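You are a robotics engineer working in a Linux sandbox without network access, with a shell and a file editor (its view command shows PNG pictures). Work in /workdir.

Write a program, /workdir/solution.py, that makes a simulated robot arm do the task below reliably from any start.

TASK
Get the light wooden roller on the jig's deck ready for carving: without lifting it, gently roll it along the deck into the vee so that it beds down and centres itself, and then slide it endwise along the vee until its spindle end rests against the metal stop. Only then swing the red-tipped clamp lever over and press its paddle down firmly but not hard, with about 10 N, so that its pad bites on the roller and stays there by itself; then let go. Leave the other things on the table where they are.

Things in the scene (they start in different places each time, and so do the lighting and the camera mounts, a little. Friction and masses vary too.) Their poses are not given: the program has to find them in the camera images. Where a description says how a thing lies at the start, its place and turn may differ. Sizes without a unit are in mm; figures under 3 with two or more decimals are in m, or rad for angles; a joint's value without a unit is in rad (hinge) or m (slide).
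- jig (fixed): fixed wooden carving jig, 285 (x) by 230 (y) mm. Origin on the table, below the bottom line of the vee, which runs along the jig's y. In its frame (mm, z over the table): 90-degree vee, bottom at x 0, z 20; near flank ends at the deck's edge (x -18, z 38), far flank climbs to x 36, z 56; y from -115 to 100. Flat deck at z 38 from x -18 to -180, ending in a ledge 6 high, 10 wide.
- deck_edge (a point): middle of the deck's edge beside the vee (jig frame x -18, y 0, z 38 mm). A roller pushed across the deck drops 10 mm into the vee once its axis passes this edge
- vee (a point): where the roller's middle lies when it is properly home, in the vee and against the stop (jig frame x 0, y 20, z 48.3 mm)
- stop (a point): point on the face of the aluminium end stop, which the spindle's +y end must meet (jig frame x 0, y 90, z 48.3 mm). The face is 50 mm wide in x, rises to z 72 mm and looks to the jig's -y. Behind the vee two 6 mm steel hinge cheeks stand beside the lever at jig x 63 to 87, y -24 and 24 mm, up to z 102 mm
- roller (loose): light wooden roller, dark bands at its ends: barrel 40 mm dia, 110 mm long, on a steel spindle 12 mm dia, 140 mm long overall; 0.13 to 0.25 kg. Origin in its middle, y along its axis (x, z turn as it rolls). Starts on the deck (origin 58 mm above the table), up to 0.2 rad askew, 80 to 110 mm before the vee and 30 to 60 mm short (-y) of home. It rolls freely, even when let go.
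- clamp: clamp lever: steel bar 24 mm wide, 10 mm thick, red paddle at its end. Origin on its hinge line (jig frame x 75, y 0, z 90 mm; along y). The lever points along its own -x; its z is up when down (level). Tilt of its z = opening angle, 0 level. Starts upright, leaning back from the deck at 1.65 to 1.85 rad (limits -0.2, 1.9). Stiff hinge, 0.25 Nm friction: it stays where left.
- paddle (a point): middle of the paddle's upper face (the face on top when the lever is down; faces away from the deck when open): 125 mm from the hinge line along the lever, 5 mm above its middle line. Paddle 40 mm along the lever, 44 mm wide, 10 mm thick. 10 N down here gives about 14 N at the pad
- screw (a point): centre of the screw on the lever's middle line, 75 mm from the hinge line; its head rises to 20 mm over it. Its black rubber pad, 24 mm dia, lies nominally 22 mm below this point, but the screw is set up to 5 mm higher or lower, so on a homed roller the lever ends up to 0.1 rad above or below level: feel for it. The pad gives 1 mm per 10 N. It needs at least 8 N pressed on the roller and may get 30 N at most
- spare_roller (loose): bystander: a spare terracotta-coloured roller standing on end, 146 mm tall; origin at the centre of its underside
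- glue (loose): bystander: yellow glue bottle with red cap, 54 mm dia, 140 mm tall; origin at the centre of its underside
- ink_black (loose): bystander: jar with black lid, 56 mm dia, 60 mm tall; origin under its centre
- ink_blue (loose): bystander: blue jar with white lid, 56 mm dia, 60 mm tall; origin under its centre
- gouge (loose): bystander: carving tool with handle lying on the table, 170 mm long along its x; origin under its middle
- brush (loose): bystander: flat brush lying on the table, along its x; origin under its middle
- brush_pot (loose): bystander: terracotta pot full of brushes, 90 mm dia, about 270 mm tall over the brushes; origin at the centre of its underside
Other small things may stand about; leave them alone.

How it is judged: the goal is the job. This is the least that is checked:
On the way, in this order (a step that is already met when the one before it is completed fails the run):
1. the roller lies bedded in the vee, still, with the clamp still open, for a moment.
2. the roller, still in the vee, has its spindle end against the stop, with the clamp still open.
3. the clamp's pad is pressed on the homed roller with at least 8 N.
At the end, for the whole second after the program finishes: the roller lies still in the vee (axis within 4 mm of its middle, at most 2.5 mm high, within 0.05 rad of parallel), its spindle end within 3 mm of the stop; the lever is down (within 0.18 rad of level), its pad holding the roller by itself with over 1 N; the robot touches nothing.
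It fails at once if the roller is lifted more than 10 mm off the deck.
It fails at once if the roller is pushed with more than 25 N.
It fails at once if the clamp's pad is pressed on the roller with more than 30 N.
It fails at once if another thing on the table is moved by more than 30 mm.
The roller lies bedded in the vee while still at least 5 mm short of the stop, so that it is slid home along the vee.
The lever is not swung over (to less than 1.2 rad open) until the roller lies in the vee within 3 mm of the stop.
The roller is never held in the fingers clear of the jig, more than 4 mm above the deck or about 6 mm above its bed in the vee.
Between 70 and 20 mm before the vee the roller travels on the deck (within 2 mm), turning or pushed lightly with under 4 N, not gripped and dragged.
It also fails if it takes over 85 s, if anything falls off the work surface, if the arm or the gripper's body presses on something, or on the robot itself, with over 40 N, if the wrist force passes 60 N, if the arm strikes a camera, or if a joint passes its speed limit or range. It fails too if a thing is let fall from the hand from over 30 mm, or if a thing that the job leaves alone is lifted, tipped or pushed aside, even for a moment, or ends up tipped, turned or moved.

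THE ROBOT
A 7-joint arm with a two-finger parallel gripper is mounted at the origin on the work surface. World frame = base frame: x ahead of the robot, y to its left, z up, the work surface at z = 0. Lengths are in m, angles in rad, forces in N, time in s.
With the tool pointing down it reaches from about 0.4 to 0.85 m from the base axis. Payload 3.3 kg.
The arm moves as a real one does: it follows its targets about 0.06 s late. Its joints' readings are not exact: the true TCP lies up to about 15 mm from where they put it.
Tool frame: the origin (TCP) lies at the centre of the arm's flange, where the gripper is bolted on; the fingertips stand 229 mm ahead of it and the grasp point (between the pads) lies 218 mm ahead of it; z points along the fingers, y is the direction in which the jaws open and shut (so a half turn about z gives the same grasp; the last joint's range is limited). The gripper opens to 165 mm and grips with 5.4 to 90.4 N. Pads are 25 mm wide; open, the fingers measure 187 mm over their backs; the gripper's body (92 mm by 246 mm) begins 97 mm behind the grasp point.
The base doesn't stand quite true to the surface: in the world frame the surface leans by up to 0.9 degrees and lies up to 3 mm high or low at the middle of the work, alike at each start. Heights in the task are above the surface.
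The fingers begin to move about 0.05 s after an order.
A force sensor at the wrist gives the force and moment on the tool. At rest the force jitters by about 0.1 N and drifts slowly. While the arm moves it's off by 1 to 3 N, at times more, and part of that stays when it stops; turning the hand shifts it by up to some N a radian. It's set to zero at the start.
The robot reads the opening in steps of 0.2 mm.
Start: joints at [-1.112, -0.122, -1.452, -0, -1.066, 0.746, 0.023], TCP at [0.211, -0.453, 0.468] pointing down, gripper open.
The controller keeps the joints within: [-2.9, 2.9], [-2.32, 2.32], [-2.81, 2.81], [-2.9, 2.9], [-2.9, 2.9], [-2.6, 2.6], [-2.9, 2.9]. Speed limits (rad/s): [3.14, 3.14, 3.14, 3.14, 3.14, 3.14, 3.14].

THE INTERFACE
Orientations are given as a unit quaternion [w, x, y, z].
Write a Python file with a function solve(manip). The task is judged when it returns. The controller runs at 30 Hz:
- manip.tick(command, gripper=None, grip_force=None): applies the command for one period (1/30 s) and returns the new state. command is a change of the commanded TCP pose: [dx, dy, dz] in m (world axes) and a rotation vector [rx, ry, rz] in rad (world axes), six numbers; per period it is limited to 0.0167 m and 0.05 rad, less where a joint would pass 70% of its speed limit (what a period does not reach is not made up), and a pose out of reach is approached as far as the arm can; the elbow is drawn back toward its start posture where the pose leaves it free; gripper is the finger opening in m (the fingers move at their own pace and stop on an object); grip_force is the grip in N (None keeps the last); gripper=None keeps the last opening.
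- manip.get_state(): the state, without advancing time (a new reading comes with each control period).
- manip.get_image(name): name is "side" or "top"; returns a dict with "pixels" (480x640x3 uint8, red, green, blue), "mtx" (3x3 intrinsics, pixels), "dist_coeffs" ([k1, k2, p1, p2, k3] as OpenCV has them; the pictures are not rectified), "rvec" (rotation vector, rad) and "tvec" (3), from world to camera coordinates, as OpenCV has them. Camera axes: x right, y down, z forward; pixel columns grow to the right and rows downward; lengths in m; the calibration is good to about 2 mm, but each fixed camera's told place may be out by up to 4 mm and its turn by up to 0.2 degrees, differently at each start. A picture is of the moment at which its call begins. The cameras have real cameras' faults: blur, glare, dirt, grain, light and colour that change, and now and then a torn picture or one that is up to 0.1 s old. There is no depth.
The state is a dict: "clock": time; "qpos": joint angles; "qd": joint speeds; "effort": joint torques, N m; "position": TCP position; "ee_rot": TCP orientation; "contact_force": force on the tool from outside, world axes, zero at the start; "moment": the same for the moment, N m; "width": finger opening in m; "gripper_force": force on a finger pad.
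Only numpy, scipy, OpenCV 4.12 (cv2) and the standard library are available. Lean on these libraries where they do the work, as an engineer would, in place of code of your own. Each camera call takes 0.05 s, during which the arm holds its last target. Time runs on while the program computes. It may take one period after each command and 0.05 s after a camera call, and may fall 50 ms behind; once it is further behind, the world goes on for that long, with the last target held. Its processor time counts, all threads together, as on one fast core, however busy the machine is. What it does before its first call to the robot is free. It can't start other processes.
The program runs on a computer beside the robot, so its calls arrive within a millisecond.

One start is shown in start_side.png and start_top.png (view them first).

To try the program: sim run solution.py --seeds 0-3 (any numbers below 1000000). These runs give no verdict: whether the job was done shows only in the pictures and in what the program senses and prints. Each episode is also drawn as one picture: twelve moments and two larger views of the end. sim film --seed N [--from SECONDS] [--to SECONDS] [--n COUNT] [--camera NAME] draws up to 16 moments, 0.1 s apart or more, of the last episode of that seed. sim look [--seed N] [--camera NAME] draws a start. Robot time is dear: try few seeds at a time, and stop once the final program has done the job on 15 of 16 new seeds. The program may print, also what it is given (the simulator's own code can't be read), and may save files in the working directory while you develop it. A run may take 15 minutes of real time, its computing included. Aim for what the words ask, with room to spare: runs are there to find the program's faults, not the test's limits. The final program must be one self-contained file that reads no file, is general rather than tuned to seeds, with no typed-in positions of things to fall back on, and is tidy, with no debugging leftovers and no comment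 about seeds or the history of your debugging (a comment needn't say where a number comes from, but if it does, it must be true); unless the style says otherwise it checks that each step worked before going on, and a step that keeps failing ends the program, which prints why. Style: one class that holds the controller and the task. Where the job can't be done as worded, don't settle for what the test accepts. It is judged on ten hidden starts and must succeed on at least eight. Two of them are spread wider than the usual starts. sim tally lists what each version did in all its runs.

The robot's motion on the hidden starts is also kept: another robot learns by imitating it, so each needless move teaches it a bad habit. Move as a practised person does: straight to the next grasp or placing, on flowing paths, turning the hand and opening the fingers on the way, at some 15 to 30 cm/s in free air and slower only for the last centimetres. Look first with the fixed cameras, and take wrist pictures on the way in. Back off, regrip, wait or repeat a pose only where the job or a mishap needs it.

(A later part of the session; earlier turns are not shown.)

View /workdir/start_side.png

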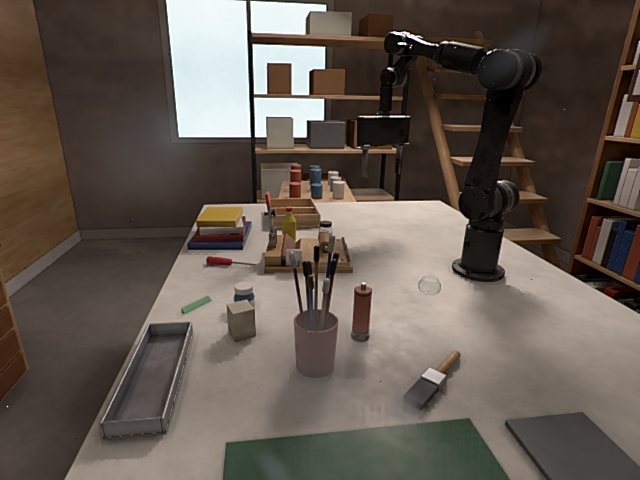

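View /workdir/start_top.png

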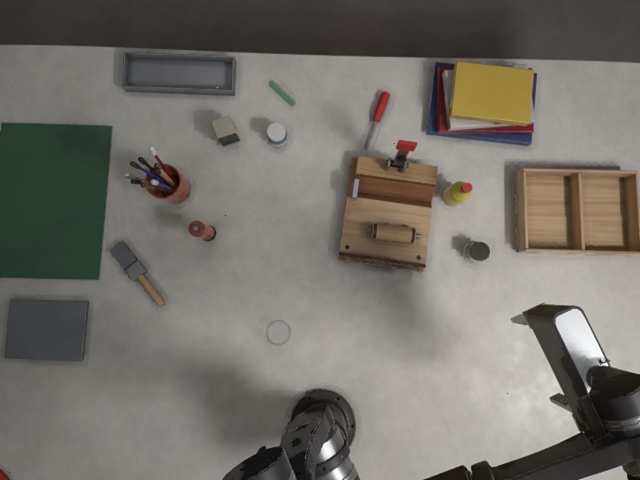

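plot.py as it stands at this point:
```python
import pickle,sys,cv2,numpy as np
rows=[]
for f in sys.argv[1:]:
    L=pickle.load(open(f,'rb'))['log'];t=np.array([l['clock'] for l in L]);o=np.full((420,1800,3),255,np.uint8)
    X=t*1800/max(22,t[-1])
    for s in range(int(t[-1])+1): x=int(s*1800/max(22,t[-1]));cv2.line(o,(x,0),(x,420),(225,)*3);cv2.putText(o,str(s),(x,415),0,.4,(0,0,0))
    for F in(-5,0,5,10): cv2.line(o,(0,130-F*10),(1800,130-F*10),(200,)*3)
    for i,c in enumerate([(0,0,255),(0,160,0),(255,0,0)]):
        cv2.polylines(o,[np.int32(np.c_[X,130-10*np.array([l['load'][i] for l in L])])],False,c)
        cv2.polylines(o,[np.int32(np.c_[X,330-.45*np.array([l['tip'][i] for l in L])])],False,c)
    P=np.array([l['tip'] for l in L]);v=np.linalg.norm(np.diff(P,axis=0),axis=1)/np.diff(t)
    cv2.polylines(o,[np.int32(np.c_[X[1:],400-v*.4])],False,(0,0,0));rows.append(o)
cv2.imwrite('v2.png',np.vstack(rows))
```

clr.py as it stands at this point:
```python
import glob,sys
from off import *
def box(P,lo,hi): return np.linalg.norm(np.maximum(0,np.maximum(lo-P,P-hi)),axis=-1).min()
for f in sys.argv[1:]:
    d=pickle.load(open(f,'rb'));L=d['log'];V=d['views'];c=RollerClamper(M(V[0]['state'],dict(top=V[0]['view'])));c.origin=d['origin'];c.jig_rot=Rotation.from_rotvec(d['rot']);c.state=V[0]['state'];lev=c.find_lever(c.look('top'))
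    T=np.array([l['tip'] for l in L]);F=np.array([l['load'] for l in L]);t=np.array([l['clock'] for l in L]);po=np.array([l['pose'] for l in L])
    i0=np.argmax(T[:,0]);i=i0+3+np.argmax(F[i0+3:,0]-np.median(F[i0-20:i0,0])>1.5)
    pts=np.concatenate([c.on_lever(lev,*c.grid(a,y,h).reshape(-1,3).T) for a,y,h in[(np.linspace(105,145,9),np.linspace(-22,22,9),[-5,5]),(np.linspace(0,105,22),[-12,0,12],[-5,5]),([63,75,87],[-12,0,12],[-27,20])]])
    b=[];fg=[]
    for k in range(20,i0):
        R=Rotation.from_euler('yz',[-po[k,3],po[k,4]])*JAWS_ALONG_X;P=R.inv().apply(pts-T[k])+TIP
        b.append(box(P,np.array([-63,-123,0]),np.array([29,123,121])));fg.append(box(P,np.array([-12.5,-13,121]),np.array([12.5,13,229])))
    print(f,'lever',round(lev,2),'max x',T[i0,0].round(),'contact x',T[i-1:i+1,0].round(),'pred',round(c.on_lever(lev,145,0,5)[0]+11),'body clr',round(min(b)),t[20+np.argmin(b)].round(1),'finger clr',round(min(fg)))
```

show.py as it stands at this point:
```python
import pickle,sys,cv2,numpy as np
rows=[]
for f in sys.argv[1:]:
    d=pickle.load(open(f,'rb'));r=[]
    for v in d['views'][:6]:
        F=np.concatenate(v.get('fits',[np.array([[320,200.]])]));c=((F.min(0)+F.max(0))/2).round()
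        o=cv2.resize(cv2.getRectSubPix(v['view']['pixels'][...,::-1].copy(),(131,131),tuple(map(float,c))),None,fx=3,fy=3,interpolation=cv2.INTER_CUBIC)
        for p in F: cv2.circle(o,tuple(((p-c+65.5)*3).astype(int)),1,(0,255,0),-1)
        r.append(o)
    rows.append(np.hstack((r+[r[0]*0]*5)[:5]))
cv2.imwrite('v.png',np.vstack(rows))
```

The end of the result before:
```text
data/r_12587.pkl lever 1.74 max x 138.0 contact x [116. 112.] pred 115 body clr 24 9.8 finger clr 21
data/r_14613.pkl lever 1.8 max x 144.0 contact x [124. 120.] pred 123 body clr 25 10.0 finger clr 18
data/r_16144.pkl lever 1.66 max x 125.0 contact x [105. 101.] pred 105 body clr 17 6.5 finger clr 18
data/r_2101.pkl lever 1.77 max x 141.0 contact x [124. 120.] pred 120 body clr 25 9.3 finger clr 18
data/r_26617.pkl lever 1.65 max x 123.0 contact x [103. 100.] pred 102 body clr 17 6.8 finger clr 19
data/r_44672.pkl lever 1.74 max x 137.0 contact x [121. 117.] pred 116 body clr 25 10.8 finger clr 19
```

```bash
cd /workdir; cat solution.py > fault.py; cat >> fault.py <<'E'


class Faulty(RollerClamper):
    n=0;b=0;sl=0;c=0
    def feel(s,d,dist,*a):
        if d[1]>0 and s.sl<2:
            s.sl+=1;super().feel(d,10,*a);print('inject slide',s.state['clock']);return False
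        r=super().feel(d,dist,*a);s.n+=1
        if s.n==1: print('inject touch');return False
        return r
    def find_bedded_roller(s,*a):
        s.b+=1;r=super().find_bedded_roller(*a);print('bedded',r,s.state['clock'])
        return None if s.b<=3 else r
    def find_roller(s,v):
        r=super().find_roller(v);print('deck',r,s.state['clock']);return r
    def clamp(s,a):
        return super().clamp(a) and a>0
def solve(m): Faulty(m).run()
E
sim run fault.py --seeds 118
```

```text
seed 118: ran (50.51 s, 0.19 s of it while the program computed)
  peaks (forces smoothed over 0.04 s; joint_speed as a share of its limit): {'wrist_N': 12.17, 'joint_speed': 0.46}
  printed:
    deck [-95.    -36.      0.175] 0.15
    inject touch
    deck [-95.    -36.      0.175] 8.8333
    bedded [  0.5        -23.20318137   0.        ] 16.1083
    bedded [  0.5        -22.70318137   0.        ] 16.3917
    bedded [  0.5        -22.70318137   0.        ] 16.675
    deck None 20.4917
    bedded [ -2. -23.   0.] 20.4917
    inject slide 25.5583
    inject slide 26.225
    deck None 29.8417
    bedded [ -2.  -16.5   0. ] 29.8417
    Paddle pressed with 9.6 N, lever -0.06 rad from level.
    Paddle pressed with 9.7 N, lever -0.06 rad from level.
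    Done: the roller is home and clamped.
seed 118 drawn, picture: /workdir/pics/film_14_118.png
1 run
```

View /workdir/pics/film_14_118.png

```bash
cd /workdir; sed -n 1,290p solution.py; awk 'length>110' solution.py
```

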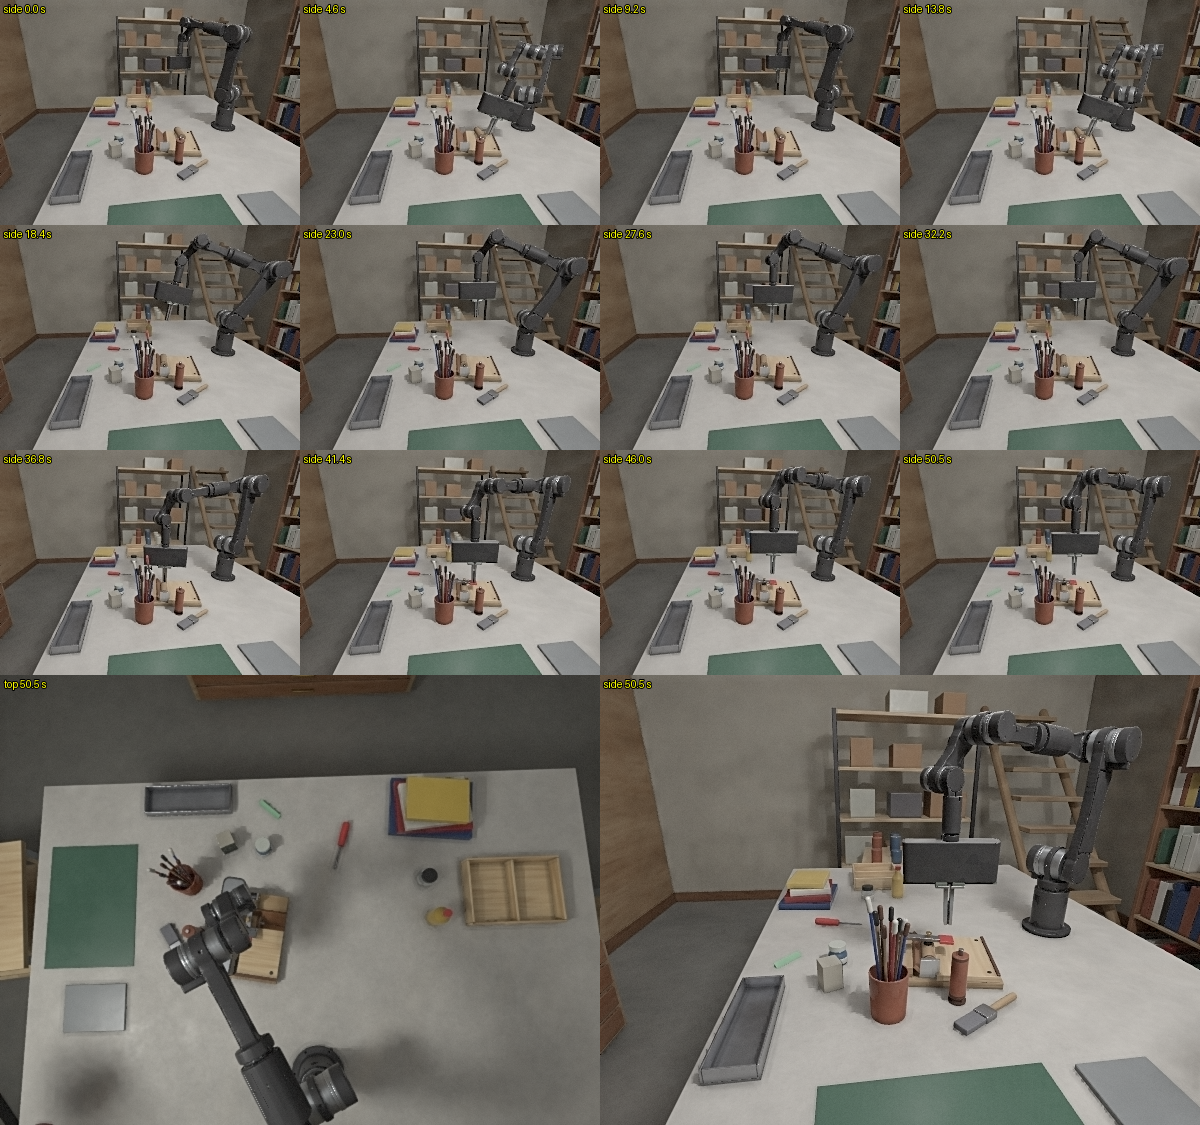

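```text
"""Roll a roller into a jig's vee, slide it against the stop and clamp it.

The shut fingers do all the work by pushing.  The top camera finds the jig, the
roller and the lever; both cameras then see where the hand really is, and the
wrist sensor feels the deck, the stop and the bite of the pad.

Points are in the jig's frame, in mm, unless they are called "world" (m).
A hand pose is (x, y, z, lean, turn): the point between the fingertips, how far
the hand leans back from the vee, and its turn about the vertical.
"""
import cv2
import numpy as np
from scipy.interpolate import BSpline
from scipy.spatial.transform import Rotation

DT = 1 / 30
MM = 1e-3
X, Y, Z = np.eye(3)

# Jig, roller and lever
DECK_Z = 38.0
LEDGE_X = -170.0
BED_Z = 48.3
HOME_Y = 20.0
RADIUS = 20.0
HALF_SPINDLE = 70.0
BAND_Y = 49.5
HINGE = np.array([75.0, 0.0, 90.0])
PADDLE_R = 125.0
PADDLE_END = 145.0

# Hand, in the tool's frame
TIP = np.array([0.0, 0.0, 229.0])
HALF_THICK = 11.0            # shut fingers, in the jaws' direction
HALF_WIDE = 12.5
PLATE_Z = 5.0                # the bright plate on top of the gripper's body
JAWS_ALONG_X = Rotation.from_matrix([[0, 1, 0], [1, 0, 0], [0, 0, -1]])

# Leaning fingers meet the barrel below its axis, so it rolls instead of skidding.
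LEAN = 0.35
HEEL = HALF_THICK * np.sin(LEAN)   # the leaning fingers' lowest edge, below the tip
SWERVE = -0.15               # turns the body's front end away from the open lever
ROLL_END_X = -38.0           # roller past the deck's edge, fingers short of its bed
SLIDE_Z = 42.0
PRESS_N = 10.0
BUMP_N = 10.0
ACCEL = 600.0                # mm/s^2
TRIES = 3


class StepFailed(Exception):
    """A step of the job can't be completed."""


class RollerClamper:
    """The controller and the task."""

    def __init__(self, manip):
        self.manip = manip
        self.state = manip.get_state()
        self.target = self.state["position"].copy()
        self.target_rot = self.hand_rot()
        self.origin = np.zeros(3)            # the jig, in the world
        self.jig_rot = Rotation.identity()
        self.pose = None                     # the hand pose last commanded
        self.start_pose = None
        self.velocity = np.zeros(3)
        self.bias = np.zeros(3)              # true fingertip less its reading
        self.loads = []                      # force on the fingertips at each period
        self.roller = None                   # x, y, skew
        self.lever = None                    # opening angle

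    # ------------------------------------------------------------------ the job

    def run(self):
        try:
            self.insist(self.survey, "the jig and its roller can't be seen")
            self.insist(self.roll_into_vee, "the roller doesn't bed down in the vee")
            self.insist(self.slide_to_stop, "the roller doesn't reach the stop")
            self.insist(self.clamp, "the pad doesn't bite on the roller")
            print("Done: the roller is home and clamped.")
        except StepFailed as why:
            print(f"Stopped: {why}.")

    @staticmethod
    def insist(step, why):
        if not any(step(attempt) for attempt in range(TRIES)):
            raise StepFailed(why)

    def survey(self, _attempt):
        """Find the jig, the roller and the lever before the arm hides them."""
        view = self.look("top")
        if not self.find_jig(view):
            return False
        self.roller = self.find_roller(view)
        self.lever = self.find_lever(view)
        turn = (self.jig_rot.inv() * self.hand_rot() * JAWS_ALONG_X.inv()).as_rotvec()[2]
        self.pose = self.start_pose = np.r_[self.tip(), 0.0, turn]
        return self.roller is not None

    def roll_into_vee(self, attempt):
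        """Come down behind the roller, feel for the deck and roll it over the edge."""
        if attempt:
            self.stand_back_and_look()
            if self.is_bedded(self.roller):
                return True
        x, y, skew = self.roller
        # Midway between ledge and barrel where it is tight, else just behind the barrel.
        start_x = max((LEDGE_X + x - RADIUS) / 2 + 1, x - RADIUS - HALF_THICK - 12)

        def at(tip_x, z):
            return [tip_x, y + (tip_x - x) * np.tan(skew), z, LEAN, skew]

        self.glide([self.way_round_base(at(start_x, 0)), at(start_x, 200), at(start_x, 100)], 280)
        self.insist(self.find_hand, "the hand can't be seen over the jig")

        touch_z = DECK_Z + HEEL
        self.glide([at(start_x, 80), at(start_x, touch_z + 11)], 150, end_speed=18)
        if not self.feel(-Z, 30, 18, 2.5):
            return False
        error = touch_z - self.tip()[2]
        if abs(error) > 15:
            return False
        self.shift_bias(error * Z)

        roll_z = touch_z + 4
        self.glide([at(start_x, roll_z), at(start_x + 12, roll_z), at(ROLL_END_X, roll_z)], 55)
        expected_y = y - x * np.tan(skew)
        for _ in range(TRIES):
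            self.hold(4)
            seen = self.find_bedded_roller(self.look("top"), expected_y)
            if self.is_bedded(seen):
                self.roller = seen
                return True
        return False

    def slide_to_stop(self, attempt):
        """Step round to the spindle's free end and push it along the vee to the stop."""
        home = HOME_Y - HALF_SPINDLE - HALF_WIDE
        if attempt:
            self.stand_back_and_look()
            if not self.is_bedded(self.roller):
                raise StepFailed("the roller has left the vee")
        start = self.roller[1] - HALF_SPINDLE - HALF_WIDE - 12
        x, y, z, lean, turn = self.pose
        # The hand comes upright only once its body is past the lever.
        self.glide([[x - 8, y - 10, z + 14, lean, turn],
                    [-46, min(start + 30, -55), max(z, 62), 0.8 * lean, SWERVE / 2],
                    [-30, start, 66, 0.2 * lean, SWERVE],
                    [0, start, 62, 0, SWERVE],
                    [0, start, SLIDE_Z, 0, SWERVE]], 180)
        self.hold(2)
        free = self.resting_load()
        stopped = self.feel(Y, home - 10 - start, 45, 4.5, free) or self.feel(Y, 28, 15, 4.5, free)
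        error = home - self.tip()[1]
        if not stopped or abs(error) > 12:
            return False
        self.shift_bias(error * Y)
        return True

    def clamp(self, _attempt):
        """Go behind the lever, swing it over, press the paddle and let go."""
        x, y, z, _, turn = self.pose
        behind = max(self.on_lever(self.lever, PADDLE_END, 0, 5)[0], HINGE[0] + 5) + HALF_THICK + 15
        top = HINGE[2] + PADDLE_R - 3
        begun = len(self.loads)
        self.glide([[x, min(y - 10, -20), z + 4, 0, turn],
                    [x, -74, z + 45, 0, SWERVE],
                    [behind + 4, -66, top - 10, 0, SWERVE],
                    [behind + 10, 0, top, 0, 0],
                    [behind - 4, 0, top, 0, 0]], 250, end_speed=90)
        free = np.median(self.loads[begun + 8:], axis=0)

        # The fingers' leading edge follows the paddle; near level they sit on its middle.
        arc = [np.r_[self.on_lever(angle, PADDLE_R - 2, 0, 5) + X * HALF_THICK * min(1, angle), 0, 0]
               for angle in np.linspace(np.pi / 2, 0.15, 12)]
        self.glide(arc, 150, end_speed=25)
        if not self.feel(-Z, 45, 25, 4.0, free):
            return False
        force = self.press(free)
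        angle = (self.tip()[2] - HINGE[2] - 5) / PADDLE_R
        bitten = abs(force - PRESS_N) < 2 and abs(angle) < 0.18

        # Easing off slowly leaves the pad squeezed by the hinge's friction.
        for _ in range(15):
            self.command(self.pose + [0, 0, 15 * DT, 0, 0])
        self.glide([self.pose + [0, 0, 40, 0, 0]], 150)
        self.hold(3)
        print(f"Paddle pressed with {force:.1f} N, lever {angle:+.2f} rad from level.")
        return bitten and np.linalg.norm(self.resting_load() - free) < 4

    def press(self, free):
        """Bring the force on the paddle up to PRESS_N; return the force reached."""
        for _ in range(60):
            force = (self.resting_load() - free)[2]
            if force > PRESS_N - 0.5:
                break
            speed = np.clip(1.5 * (PRESS_N - force), 2.0, 12.0)
            self.command(self.pose - [0, 0, speed * DT, 0, 0])
        self.hold(6)
        return (self.resting_load() - free)[2]

    def stand_back_and_look(self):
        """After a mishap: lift the hand out of the picture and find the roller again."""
        x, y, _, lean, turn = self.pose
        self.glide([[x - 4, y - 8, 110, lean, turn], [min(x, -90), y - 8, 220, lean, turn],
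                    self.way_round_base(self.start_pose), self.start_pose], 280)
        view = self.look("top")
        self.roller = self.find_roller(view)
        if self.roller is None or self.roller[0] > -30:
            self.roller = self.find_bedded_roller(view, HOME_Y - 40, 46)
        if self.roller is None:
            raise StepFailed("the roller is lost from sight")

    def way_round_base(self, goal):
        """A high pose halfway to the goal that keeps the hand away from the robot's base."""
        ends = self.to_world([self.pose[:3], goal[:3]])[:, :2]
        middle = ends.mean(axis=0)
        middle *= np.linalg.norm(ends, axis=1).mean() / np.linalg.norm(middle)
        x, y, _ = self.to_jig(np.r_[middle, 0.0])
        return np.r_[x, y, self.start_pose[2], (self.pose[3:] + goal[3:]) / 2]

    @staticmethod
    def is_bedded(roller):
        return roller is not None and abs(roller[0]) < 9 and abs(roller[2]) < 0.1

    @staticmethod
    def on_lever(angle, along, y, above):
        """Points on the lever, given from its hinge and its middle line."""
        c, s = np.cos(angle), np.sin(angle)
        return HINGE + np.stack(np.broadcast_arrays(above * s - along * c, y, along * s + above * c), -1)

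    # ------------------------------------------------------------ moving, feeling

    def to_world(self, points):
        return np.asarray(points) * MM @ self.jig_rot.as_matrix().T + self.origin

    def to_jig(self, world):
        return (world - self.origin) @ self.jig_rot.as_matrix() / MM

    def hand_rot(self):
        return Rotation.from_quat(self.state["ee_rot"], scalar_first=True)

    def on_hand(self, points):
        """Where the arm's readings put points of the tool's frame."""
        rot = (self.jig_rot.inv() * self.hand_rot()).as_matrix()
        return self.to_jig(self.state["position"]) + np.asarray(points) @ rot.T

    def tip(self):
        return self.on_hand(TIP) + self.bias

    def shift_bias(self, change):
        """Correct where the fingertips are believed to be, without moving them."""
        self.bias = self.bias + change
        self.pose = self.pose + np.r_[change, 0, 0]

    def command(self, pose):
        """Command a hand pose for one period and note the force on the fingertips."""
        self.velocity = (np.asarray(pose) - self.pose)[:3] / DT
        self.pose = np.array(pose, float)
        rot = self.jig_rot * Rotation.from_euler("yz", [-pose[3], pose[4]]) * JAWS_ALONG_X
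        target = self.to_world(self.pose[:3] - self.bias) - rot.apply(TIP * MM)
        step = np.r_[target - self.target, (rot * self.target_rot.inv()).as_rotvec()]
        self.state = self.manip.tick(step, gripper=0.0, grip_force=20.0)
        self.target, self.target_rot = target, rot
        # Across the fingers the moment gives the force with far less noise.
        axis = self.hand_rot().apply(Z)
        load = (np.cross(self.state["moment"], axis) / (TIP[2] * MM)
                + axis * (axis @ self.state["contact_force"]))
        self.loads.append(self.jig_rot.inv().apply(load))

    def hold(self, periods):
        for _ in range(periods):
            self.command(self.pose)

    def resting_load(self):
        return np.mean(self.loads[-2:], axis=0)

    def glide(self, poses, speed, end_speed=0.0):
        """Flow past the poses to the last one, slowing for bends; stop on a bump."""
        points = np.vstack([self.pose, poses])
        degree = min(2, len(points) - 1)
        knots = np.r_[[0] * degree, np.linspace(0, 1, len(points) - degree + 1), [1] * degree]
        path = BSpline(knots, points, degree)(np.linspace(0, 1, 240))
        steps = np.diff(path, axis=0) * [1, 1, 1, 200, 200]     # a radian counts as 200 mm
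        length = np.linalg.norm(steps, axis=1) + 1e-9
        bend = np.linalg.norm(np.diff(steps / length[:, None], axis=0), axis=1) / length[1:]
        allowed = np.r_[max(0.0, self.velocity @ steps[0, :3] / length[0]),
                        np.minimum(speed, np.sqrt(1.5 * ACCEL / (bend + 1e-9))), end_speed] ** 2
        gain = 2 * ACCEL * np.r_[0, np.cumsum(length)]
```

```bash
cd /workdir; sed -i 's/AUDIT=True/AUDIT=False/' devtail.py; cat solution.py devtail.py > dev.py; sim run dev.py --seeds 135,165 2>&1 | tee out.txt; F=$(grep -o 'data/r_.*' out.txt); python3 plot.py $F; python3 clr.py $F; python3 - data/r_*.pkl <<'E'
import pickle,sys,numpy as np
np.set_printoptions(suppress=True,linewidth=170)
for f in sys.argv[1:]:
    L=[l for l in pickle.load(open(f,'rb'))['log'] if l['clock']<16];q=abs(np.array([l['qd'] for l in L]))/3.14;t=np.array([l['clock'] for l in L]);Q=np.array([l['qpos'] for l in L])
    print(f,q.max(0).round(2),t[q.argmax(0)].round(1),abs(Q).max(0).round(1))
E
```

View /workdir/v2.png

```text
seed 135: ran (18.12 s, 0.18 s of it while the program computed)
  peaks (forces smoothed over 0.04 s; joint_speed as a share of its limit): {'wrist_N': 10.48, 'joint_speed': 0.5}
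  printed:
      align 0.15 [ 0.  12.5  0. ] 0.62
      roller [-91.    -26.     -0.125] -37.4 jig [0.511 0.098 0.   ] -0.28
      align 0.15 [-0.07] 0.88
      align 3.52 [-7.5   -5.5    0.019] 0.82
      align 3.52 [-1.875 -5.25 ] 0.65
      bias 3.52 [-5.9 -5.2 -6.9] [-5.9 -5.2 -6.9]
      bias 5.07 [0.  0.  2.7] [-5.9 -5.2 -4.2]
      align 7.28 [-1.5  1.5] 0.42
      bias 11.02 [-0.  -1.4 -0. ] [-5.9 -6.6 -4.2]
    Paddle pressed with 9.9 N, lever -0.04 rad from level.
    Done: the roller is home and clamped.
    data/r_15868.pkl
seed 165: ran (17.16 s, 0.16 s of it while the program computed)
  peaks (forces smoothed over 0.04 s; joint_speed as a share of its limit): {'wrist_N': 10.33, 'joint_speed': 0.28}
  printed:
      align 0.15 [-1.    -2.    -0.015] 0.57
      roller [-85.    -38.      0.175] -23.1 jig [ 0.531 -0.108  0.   ] 0.26
      align 0.15 [0.1] 0.76
      align 2.55 [-1.    -6.5    0.016] 0.67
      align 2.55 [-3.375 -1.5  ] 0.55
      bias 2.55 [-6.7 -1.5 -7.7] [-6.7 -1.5 -7.7]
      bias 4.38 [0.  0.  7.7] [-6.7 -1.5  0. ]
      align 6.49 [-2.  -1.5] 0.36
      bias 9.69 [0.  3.3 0. ] [-6.7  1.8  0. ]
    Paddle pressed with 9.8 N, lever -0.05 rad from level.
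    Done: the roller is home and clamped.
    data/r_3462.pkl
seed 135 drawn, picture: /workdir/pics/film_16_135.png
seed 165 drawn, picture: /workdir/pics/film_16_165.png
2 run
data/r_15868.pkl lever 1.65 max x 126.0 contact x [107. 103.] pred 102 body clr 17 7.1 finger clr 22
data/r_3462.pkl lever 1.82 max x 148.0 contact x [132. 128.] pred 127 body clr 26 9.8 finger clr 18
data/r_12587.pkl [0.37 0.26 0.25 0.14 0.05 0.17 0.44] [ 2.3  7.8 10.9  2.4  2.6  7.7  2.3] [1.1 0.7 2.3 0.2 1.2 0.9 2.2]
data/r_14613.pkl [0.27 0.29 0.31 0.09 0.05 0.22 0.37] [ 1.8  7.6  7.6  1.8 11.8  7.6  1.6] [1.1 0.6 2.2 0.2 1.1 1.  1.5]
data/r_15868.pkl [0.43 0.27 0.24 0.16 0.06 0.16 0.5 ] [ 2.4  8.2 12.   2.4  2.8  8.1  2.4] [1.1 0.8 2.3 0.3 1.2 0.8 2.7]
data/r_16144.pkl [0.25 0.3  0.28 0.07 0.05 0.2  0.25] [2.2 7.7 7.7 7.2 3.4 7.7 2.1] [1.1 0.8 2.3 0.2 1.2 0.9 1.6]
data/r_2101.pkl [0.21 0.3  0.28 0.11 0.05 0.19 0.27] [ 1.6  6.9  6.9  6.6 11.1  6.9  1.5] [1.1 0.8 2.3 0.2 1.2 0.9 1.5]
data/r_26617.pkl [0.3  0.28 0.31 0.13 0.05 0.23 0.41] [ 2.1  7.9  7.9  2.2 12.2  7.8  2.1] [1.1 0.6 2.2 0.1 1.1 1.  2. ]
data/r_3462.pkl [0.1  0.26 0.28 0.15 0.05 0.19 0.27] [ 7.4  7.4  7.4  7.3 11.7  7.4  7.1] [1.1 0.4 2.1 0.3 1.1 0.9 1.3]
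data/r_44672.pkl [0.34 0.29 0.3  0.14 0.05 0.21 0.45] [2.2 7.8 7.8 2.2 2.4 7.8 2.1] [1.1 0.6 2.2 0.2 1.1 1.  2.1]
```

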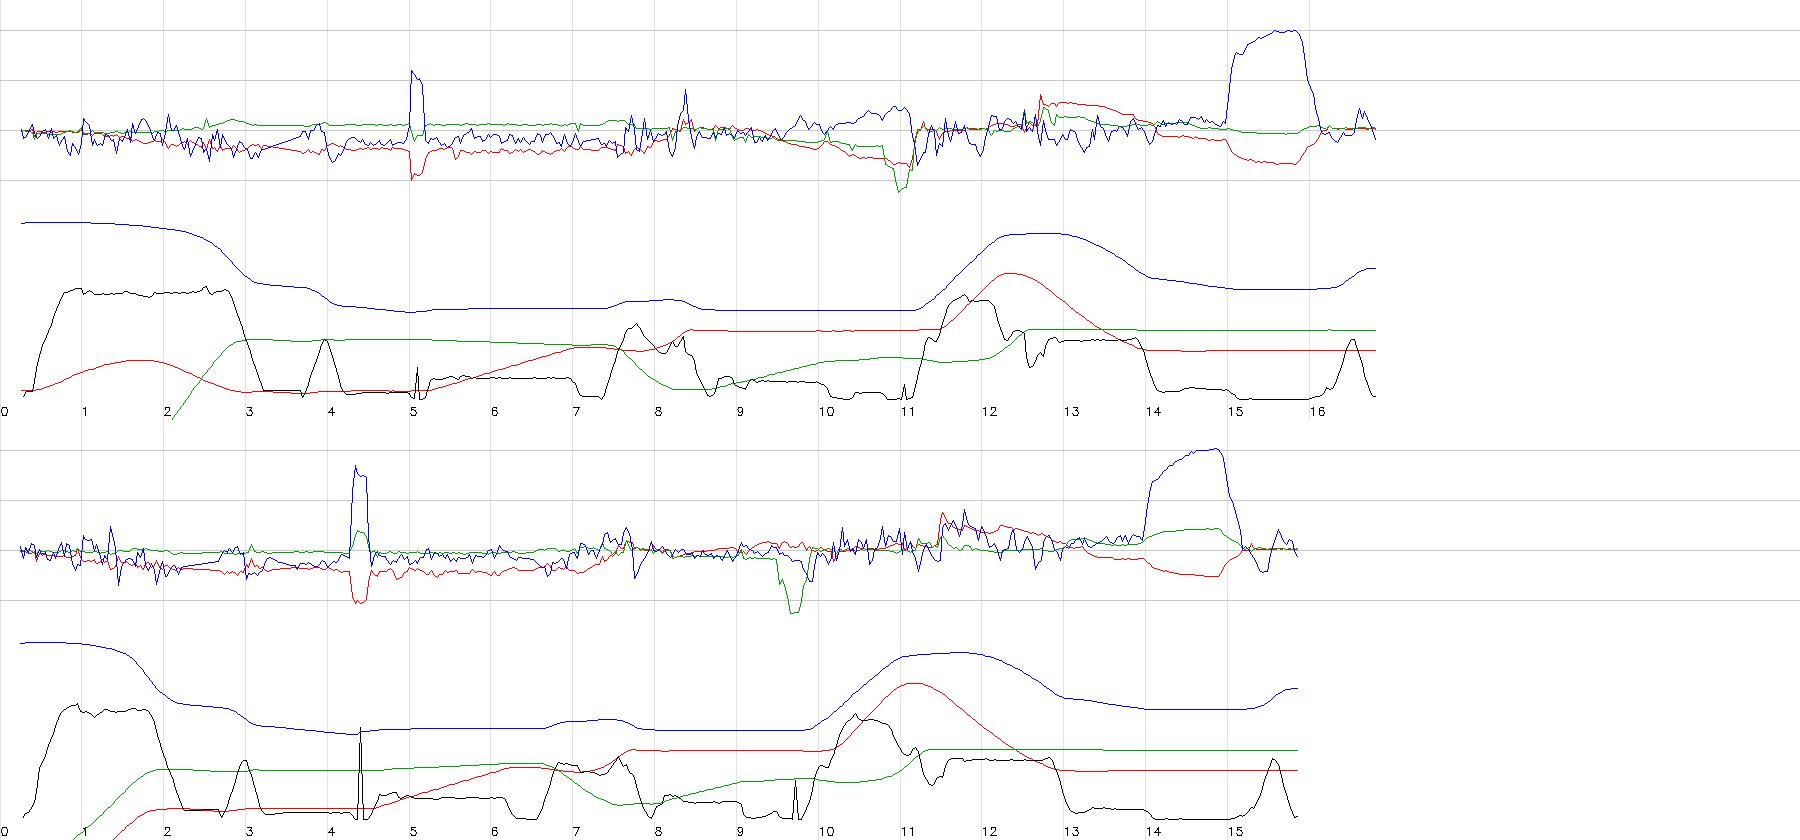

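```bash
cd /workdir; python3 show.py data/r_15868.pkl data/r_3462.pkl; python3 - data/r_*.pkl <<'E'
import pickle,sys,numpy as np
np.set_printoptions(suppress=True,linewidth=170)
L=pickle.load(open('data/r_15868.pkl','rb'))['log']
for l in L:
    if 4.9<l['clock']<5.7 or 8.2<l['clock']<11.3 and int(l['clock']*30)%3==0: print(round(l['clock'],2),l['pose'].round(1),l['tip'].round(1),l['load'].round(1),l['qpos'].round(3))
for f in sys.argv[1:]:
    d=pickle.load(open(f,'rb'));L=d['log'];l=max(L[:200],key=lambda l:l['qpos'][6]);a=d['rot'][2]
    p=d['origin'][:2]+1e-3*np.array([[np.cos(a),-np.sin(a)],[np.sin(a),np.cos(a)]])@l['pose'][:2];r=np.hypot(*p);rel=np.arctan2(p[1],p[0])-a-l['pose'][4]
    print(l['qpos'][6].round(2),(np.pi/2+np.arctan2(r*np.sin(rel),r*np.cos(rel)-.49*np.sin(l['pose'][3]))).round(2))
E
```

View /workdir/v.png

```text
4.93 [-134.   -20.6   38.4    0.4   -0.1] [-135.6  -21.5   40.4] [-2.   0.5 -1.3] [ 0.722 -0.628 -2.254 -0.321 -1.059  0.314  2.743]
4.97 [-134.   -20.6   37.8    0.4   -0.1] [-135.6  -21.6   39.8] [-2.1  0.5 -0.9] [ 0.722 -0.627 -2.255 -0.321 -1.058  0.313  2.743]
5.0 [-134.   -20.6   37.2    0.4   -0.1] [-135.6  -21.5   39.2] [-2.2  0.6  0.5] [ 0.722 -0.627 -2.256 -0.321 -1.058  0.312  2.744]
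5.03 [-134.   -20.6   37.2    0.4   -0.1] [-135.5  -21.5   39. ] [-5.  -0.2  5.9] [ 0.722 -0.627 -2.256 -0.321 -1.057  0.312  2.744]
5.07 [-134.   -20.6   37.2    0.4   -0.1] [-135.6  -21.5   39.1] [-4.4 -1.1  5.6] [ 0.723 -0.627 -2.256 -0.321 -1.057  0.312  2.743]
5.1 [-134.   -20.6   40.2    0.4   -0.1] [-135.5  -21.5   41.8] [-4.5 -0.6  5.1] [ 0.723 -0.627 -2.256 -0.322 -1.057  0.312  2.741]
5.13 [-133.9  -20.6   41.2    0.4   -0.1] [-135.5  -21.5   41.8] [-4.6 -0.6  5.2] [ 0.723 -0.627 -2.256 -0.322 -1.058  0.312  2.741]
5.17 [-133.5  -20.7   42.8    0.4   -0.1] [-135.5  -21.5   41.8] [-4.2 -0.5  4.4] [ 0.723 -0.627 -2.256 -0.321 -1.057  0.312  2.74 ]
5.2 [-132.5  -20.8   44.3    0.4   -0.1] [-135.5  -21.5   42. ] [-3.   0.4 -1. ] [ 0.722 -0.627 -2.256 -0.321 -1.058  0.313  2.738]
5.23 [-131.   -21.    45.3    0.4   -0.1] [-134.8  -21.6   42.8] [-2.3  0.5 -1.3] [ 0.721 -0.626 -2.254 -0.321 -1.058  0.313  2.736]
5.27 [-129.3  -21.2   45.7    0.4   -0.1] [-133.6  -21.8   44. ] [-2.2  0.7 -0.9] [ 0.717 -0.625 -2.251 -0.321 -1.058  0.314  2.734]
5.3 [-127.5  -21.4   45.8    0.4   -0.1] [-132.1  -22.2   44.9] [-2.   0.5 -0.9] [ 0.713 -0.623 -2.248 -0.32  -1.057  0.314  2.731]
5.33 [-125.7  -21.6   45.8    0.4   -0.1] [-130.5  -22.7   45.3] [-2.   0.6 -0.8] [ 0.707 -0.62  -2.245 -0.32  -1.056  0.314  2.726]
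5.37 [-123.9  -21.9   45.8    0.4   -0.1] [-128.9  -23.2   45.5] [-1.8  0.6 -1.3] [ 0.702 -0.617 -2.243 -0.319 -1.054  0.314  2.721]
5.4 [-122.1  -22.1   45.8    0.4   -0.1] [-127.3  -23.6   45.6] [-1.8  0.4 -1.6] [ 0.696 -0.613 -2.241 -0.318 -1.052  0.313  2.716]
5.43 [-120.3  -22.3   45.8    0.4   -0.1] [-125.5  -24.    45.7] [-1.9  0.4 -1.4] [ 0.69  -0.61  -2.239 -0.317 -1.05   0.313  2.711]
5.47 [-118.5  -22.5   45.8    0.4   -0.1] [-123.7  -24.1   45.7] [-1.8  0.5 -1.8] [ 0.684 -0.606 -2.236 -0.316 -1.048  0.312  2.706]
5.5 [-116.7  -22.8   45.8    0.4   -0.1] [-121.8  -24.2   45.9] [-1.8  0.5 -1.5] [ 0.679 -0.603 -2.234 -0.315 -1.046  0.311  2.701]
5.53 [-114.9  -23.    45.8    0.4   -0.1] [-119.8  -24.3   46. ] [-1.8  0.5 -1.4] [ 0.673 -0.599 -2.232 -0.315 -1.043  0.31   2.696]
5.57 [-113.1  -23.2   45.8    0.4   -0.1] [-118.1  -24.4   46.1] [-3.   0.5 -0.7] [ 0.668 -0.595 -2.23  -0.313 -1.041  0.309  2.691]
5.6 [-111.2  -23.5   45.8    0.4   -0.1] [-116.4  -24.6   46.2] [-2.7  0.6 -0.6] [ 0.662 -0.592 -2.227 -0.312 -1.039  0.308  2.687]
5.63 [-109.4  -23.7   45.8    0.4   -0.1] [-114.4  -24.7   46.3] [-2.   0.5 -1.4] [ 0.657 -0.588 -2.225 -0.312 -1.037  0.307  2.682]
5.67 [-107.6  -23.9   45.8    0.4   -0.1] [-112.4  -24.8   46.5] [-2.1  0.5 -0.6] [ 0.651 -0.585 -2.223 -0.311 -1.035  0.306  2.677]
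8.22 [ -17.2 -130.3   64.3    0.    -0.1] [ -24.9 -131.2   66.9] [ 0.1 -1.1 -2.7] [ 0.017 -0.261 -1.894 -0.03  -1.005  0.446  2.022]
8.32 [  -6.  -130.4   60.1    0.    -0.2] [ -11.5 -132.7   65. ] [-0.1 -0.1  1.7] [-0.012 -0.191 -1.837 -0.013 -0.992  0.476  1.996]
8.42 [  -0.8 -130.4   50.2    0.    -0.2] [  -0.9 -132.    58. ] [0.7 0.1 1.1] [-0.025 -0.144 -1.811 -0.004 -0.978  0.483  1.981]
8.52 [  -0.  -130.4   43.3    0.    -0.2] [  -0.1 -132.    49. ] [ 0.1  0.1 -0.8] [-0.028 -0.124 -1.811 -0.001 -0.97   0.483  1.976]
8.62 [   0.  -130.4   42.     0.    -0.2] [  -0.3 -131.5   45.2] [ 0.1  0.1 -0.7] [-0.028 -0.12  -1.814 -0.001 -0.966  0.48   1.975]
8.72 [   0.  -127.5   42.     0.    -0.2] [  -0.5 -130.7   44.7] [ 0.2  0.1 -0.3] [-0.026 -0.119 -1.815 -0.001 -0.965  0.48   1.978]
8.82 [   0.  -123.    42.     0.    -0.2] [  -1.2 -126.6   43.6] [ 0.2  0.1 -0.5] [-0.018 -0.117 -1.815 -0.001 -0.964  0.48   1.989]
8.92 [   0.  -118.6   42.     0.    -0.2] [  -2.7 -121.    42.3] [ 0.   0.2 -0.3] [-0.006 -0.114 -1.814 -0.001 -0.962  0.481  1.997]
9.02 [   0.  -114.1   42.     0.    -0.2] [  -2.9 -116.9   42.3] [ 0.  -0.9 -0.1] [ 0.003 -0.111 -1.812 -0.    -0.961  0.482  2.006]
9.12 [   0.  -109.6   42.     0.    -0.2] [  -2.9 -114.    42.5] [ 0.2 -1.2 -0.5] [ 0.009 -0.107 -1.809 -0.001 -0.96   0.485  2.013]
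9.22 [   0.  -105.2   42.     0.    -0.2] [  -2.9 -109.3   42.7] [-0.  -0.6 -1.3] [ 0.018 -0.104 -1.805 -0.001 -0.959  0.487  2.022]
9.32 [   0.  -100.7   42.     0.    -0.2] [  -3.  -104.7   42.9] [-0.2 -0.7 -1.2] [ 0.027 -0.101 -1.802 -0.001 -0.958  0.488  2.031]
9.42 [  0.  -96.3  42.    0.   -0.2] [ -2.8 -99.9  43. ] [-0.6 -0.8 -0.7] [ 0.036 -0.098 -1.799 -0.001 -0.957  0.488  2.04 ]
9.52 [  0.  -91.8  42.    0.   -0.2] [ -2.7 -95.3  43.1] [-0.9 -1.  -0.6] [ 0.045 -0.094 -1.796 -0.001 -0.956  0.489  2.049]
9.62 [  0.  -87.4  42.    0.   -0.2] [ -2.5 -90.7  43.2] [-1.3 -1.1 -0.3] [ 0.054 -0.091 -1.793 -0.001 -0.954  0.489  2.058]
9.72 [  0.  -82.9  42.    0.   -0.2] [ -2.5 -86.2  43.2] [-1.5 -1.1  0.5] [ 0.062 -0.087 -1.79  -0.001 -0.953  0.49   2.066]
9.82 [  0.  -78.4  42.    0.   -0.2] [ -2.3 -81.6  43.2] [-1.7 -1.2  1. ] [ 0.071 -0.084 -1.786 -0.001 -0.952  0.491  2.075]
9.92 [  0.  -74.   42.    0.   -0.2] [ -2.2 -77.2  43.2] [-1.8 -1.2  0.3] [ 0.079 -0.08  -1.783 -0.001 -0.95   0.492  2.083]
10.02 [  0.  -71.5  42.    0.   -0.2] [ -2.2 -72.8  43.2] [-1.7 -1.2  0.5] [ 0.087 -0.077 -1.78  -0.    -0.949  0.492  2.09 ]
10.12 [  0.  -70.   42.    0.   -0.2] [ -2.3 -69.4  43.3] [-1.2 -0.  -0.1] [ 0.093 -0.075 -1.779  0.    -0.948  0.492  2.094]
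10.22 [  0.  -68.5  42.    0.   -0.2] [ -2.2 -68.8  43.3] [-1.6 -1.1  0.5] [ 0.094 -0.074 -1.777  0.    -0.948  0.493  2.096]
10.32 [  0.  -67.   42.    0.   -0.2] [ -2.2 -68.5  43.2] [-2.1 -1.3  0.6] [ 0.095 -0.073 -1.776  0.    -0.948  0.493  2.099]
10.42 [  0.  -65.5  42.    0.   -0.2] [ -2.2 -68.3  43.2] [-2.5 -2.1  0.6] [ 0.096 -0.071 -1.775 -0.    -0.948  0.494  2.102]
10.52 [  0.  -64.   42.    0.   -0.2] [ -2.1 -66.5  43.2] [-2.8 -1.6  1.3] [ 0.099 -0.07  -1.774  0.    -0.947  0.494  2.105]
10.62 [  0.  -62.5  42.    0.   -0.2] [ -2.  -64.6  43.2] [-2.8 -1.6  2. ] [ 0.102 -0.069 -1.773  0.    -0.947  0.494  2.108]
10.72 [  0.  -61.   42.    0.   -0.2] [ -1.9 -62.8  43.3] [-2.8 -1.6  1.7] [ 0.106 -0.067 -1.771  0.    -0.946  0.494  2.11 ]
10.82 [  0.  -59.5  42.    0.   -0.2] [ -2.  -61.3  43.2] [-2.8 -3.4  1.5] [ 0.109 -0.066 -1.77  -0.    -0.945  0.495  2.113]
10.92 [  0.  -58.   42.    0.   -0.2] [ -2.  -61.3  43.2] [-3.5 -3.8  2.3] [ 0.111 -0.065 -1.769 -0.003 -0.946  0.496  2.116]
11.02 [  0.  -57.5  42.    0.   -0.2] [ -2.1 -61.1  43.2] [-3.3 -6.   2. ] [ 0.113 -0.064 -1.768 -0.005 -0.946  0.497  2.118]
11.12 [  0.  -61.5  43.4   0.   -0.1] [ -2.1 -62.6  43.1] [-3.7 -4.   1.6] [ 0.113 -0.064 -1.768 -0.004 -0.946  0.497  2.117]
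11.22 [  0.  -67.1  50.3   0.   -0.2] [ -0.9 -63.4  45.5] [-0.1  0.  -3.6] [ 0.107 -0.068 -1.767 -0.001 -0.946  0.497  2.109]
2.22 2.14
1.5 1.48
2.74 2.66
1.48 1.47
1.29 1.28
1.98 1.89
1.02 1.02
2.15 2.07
```

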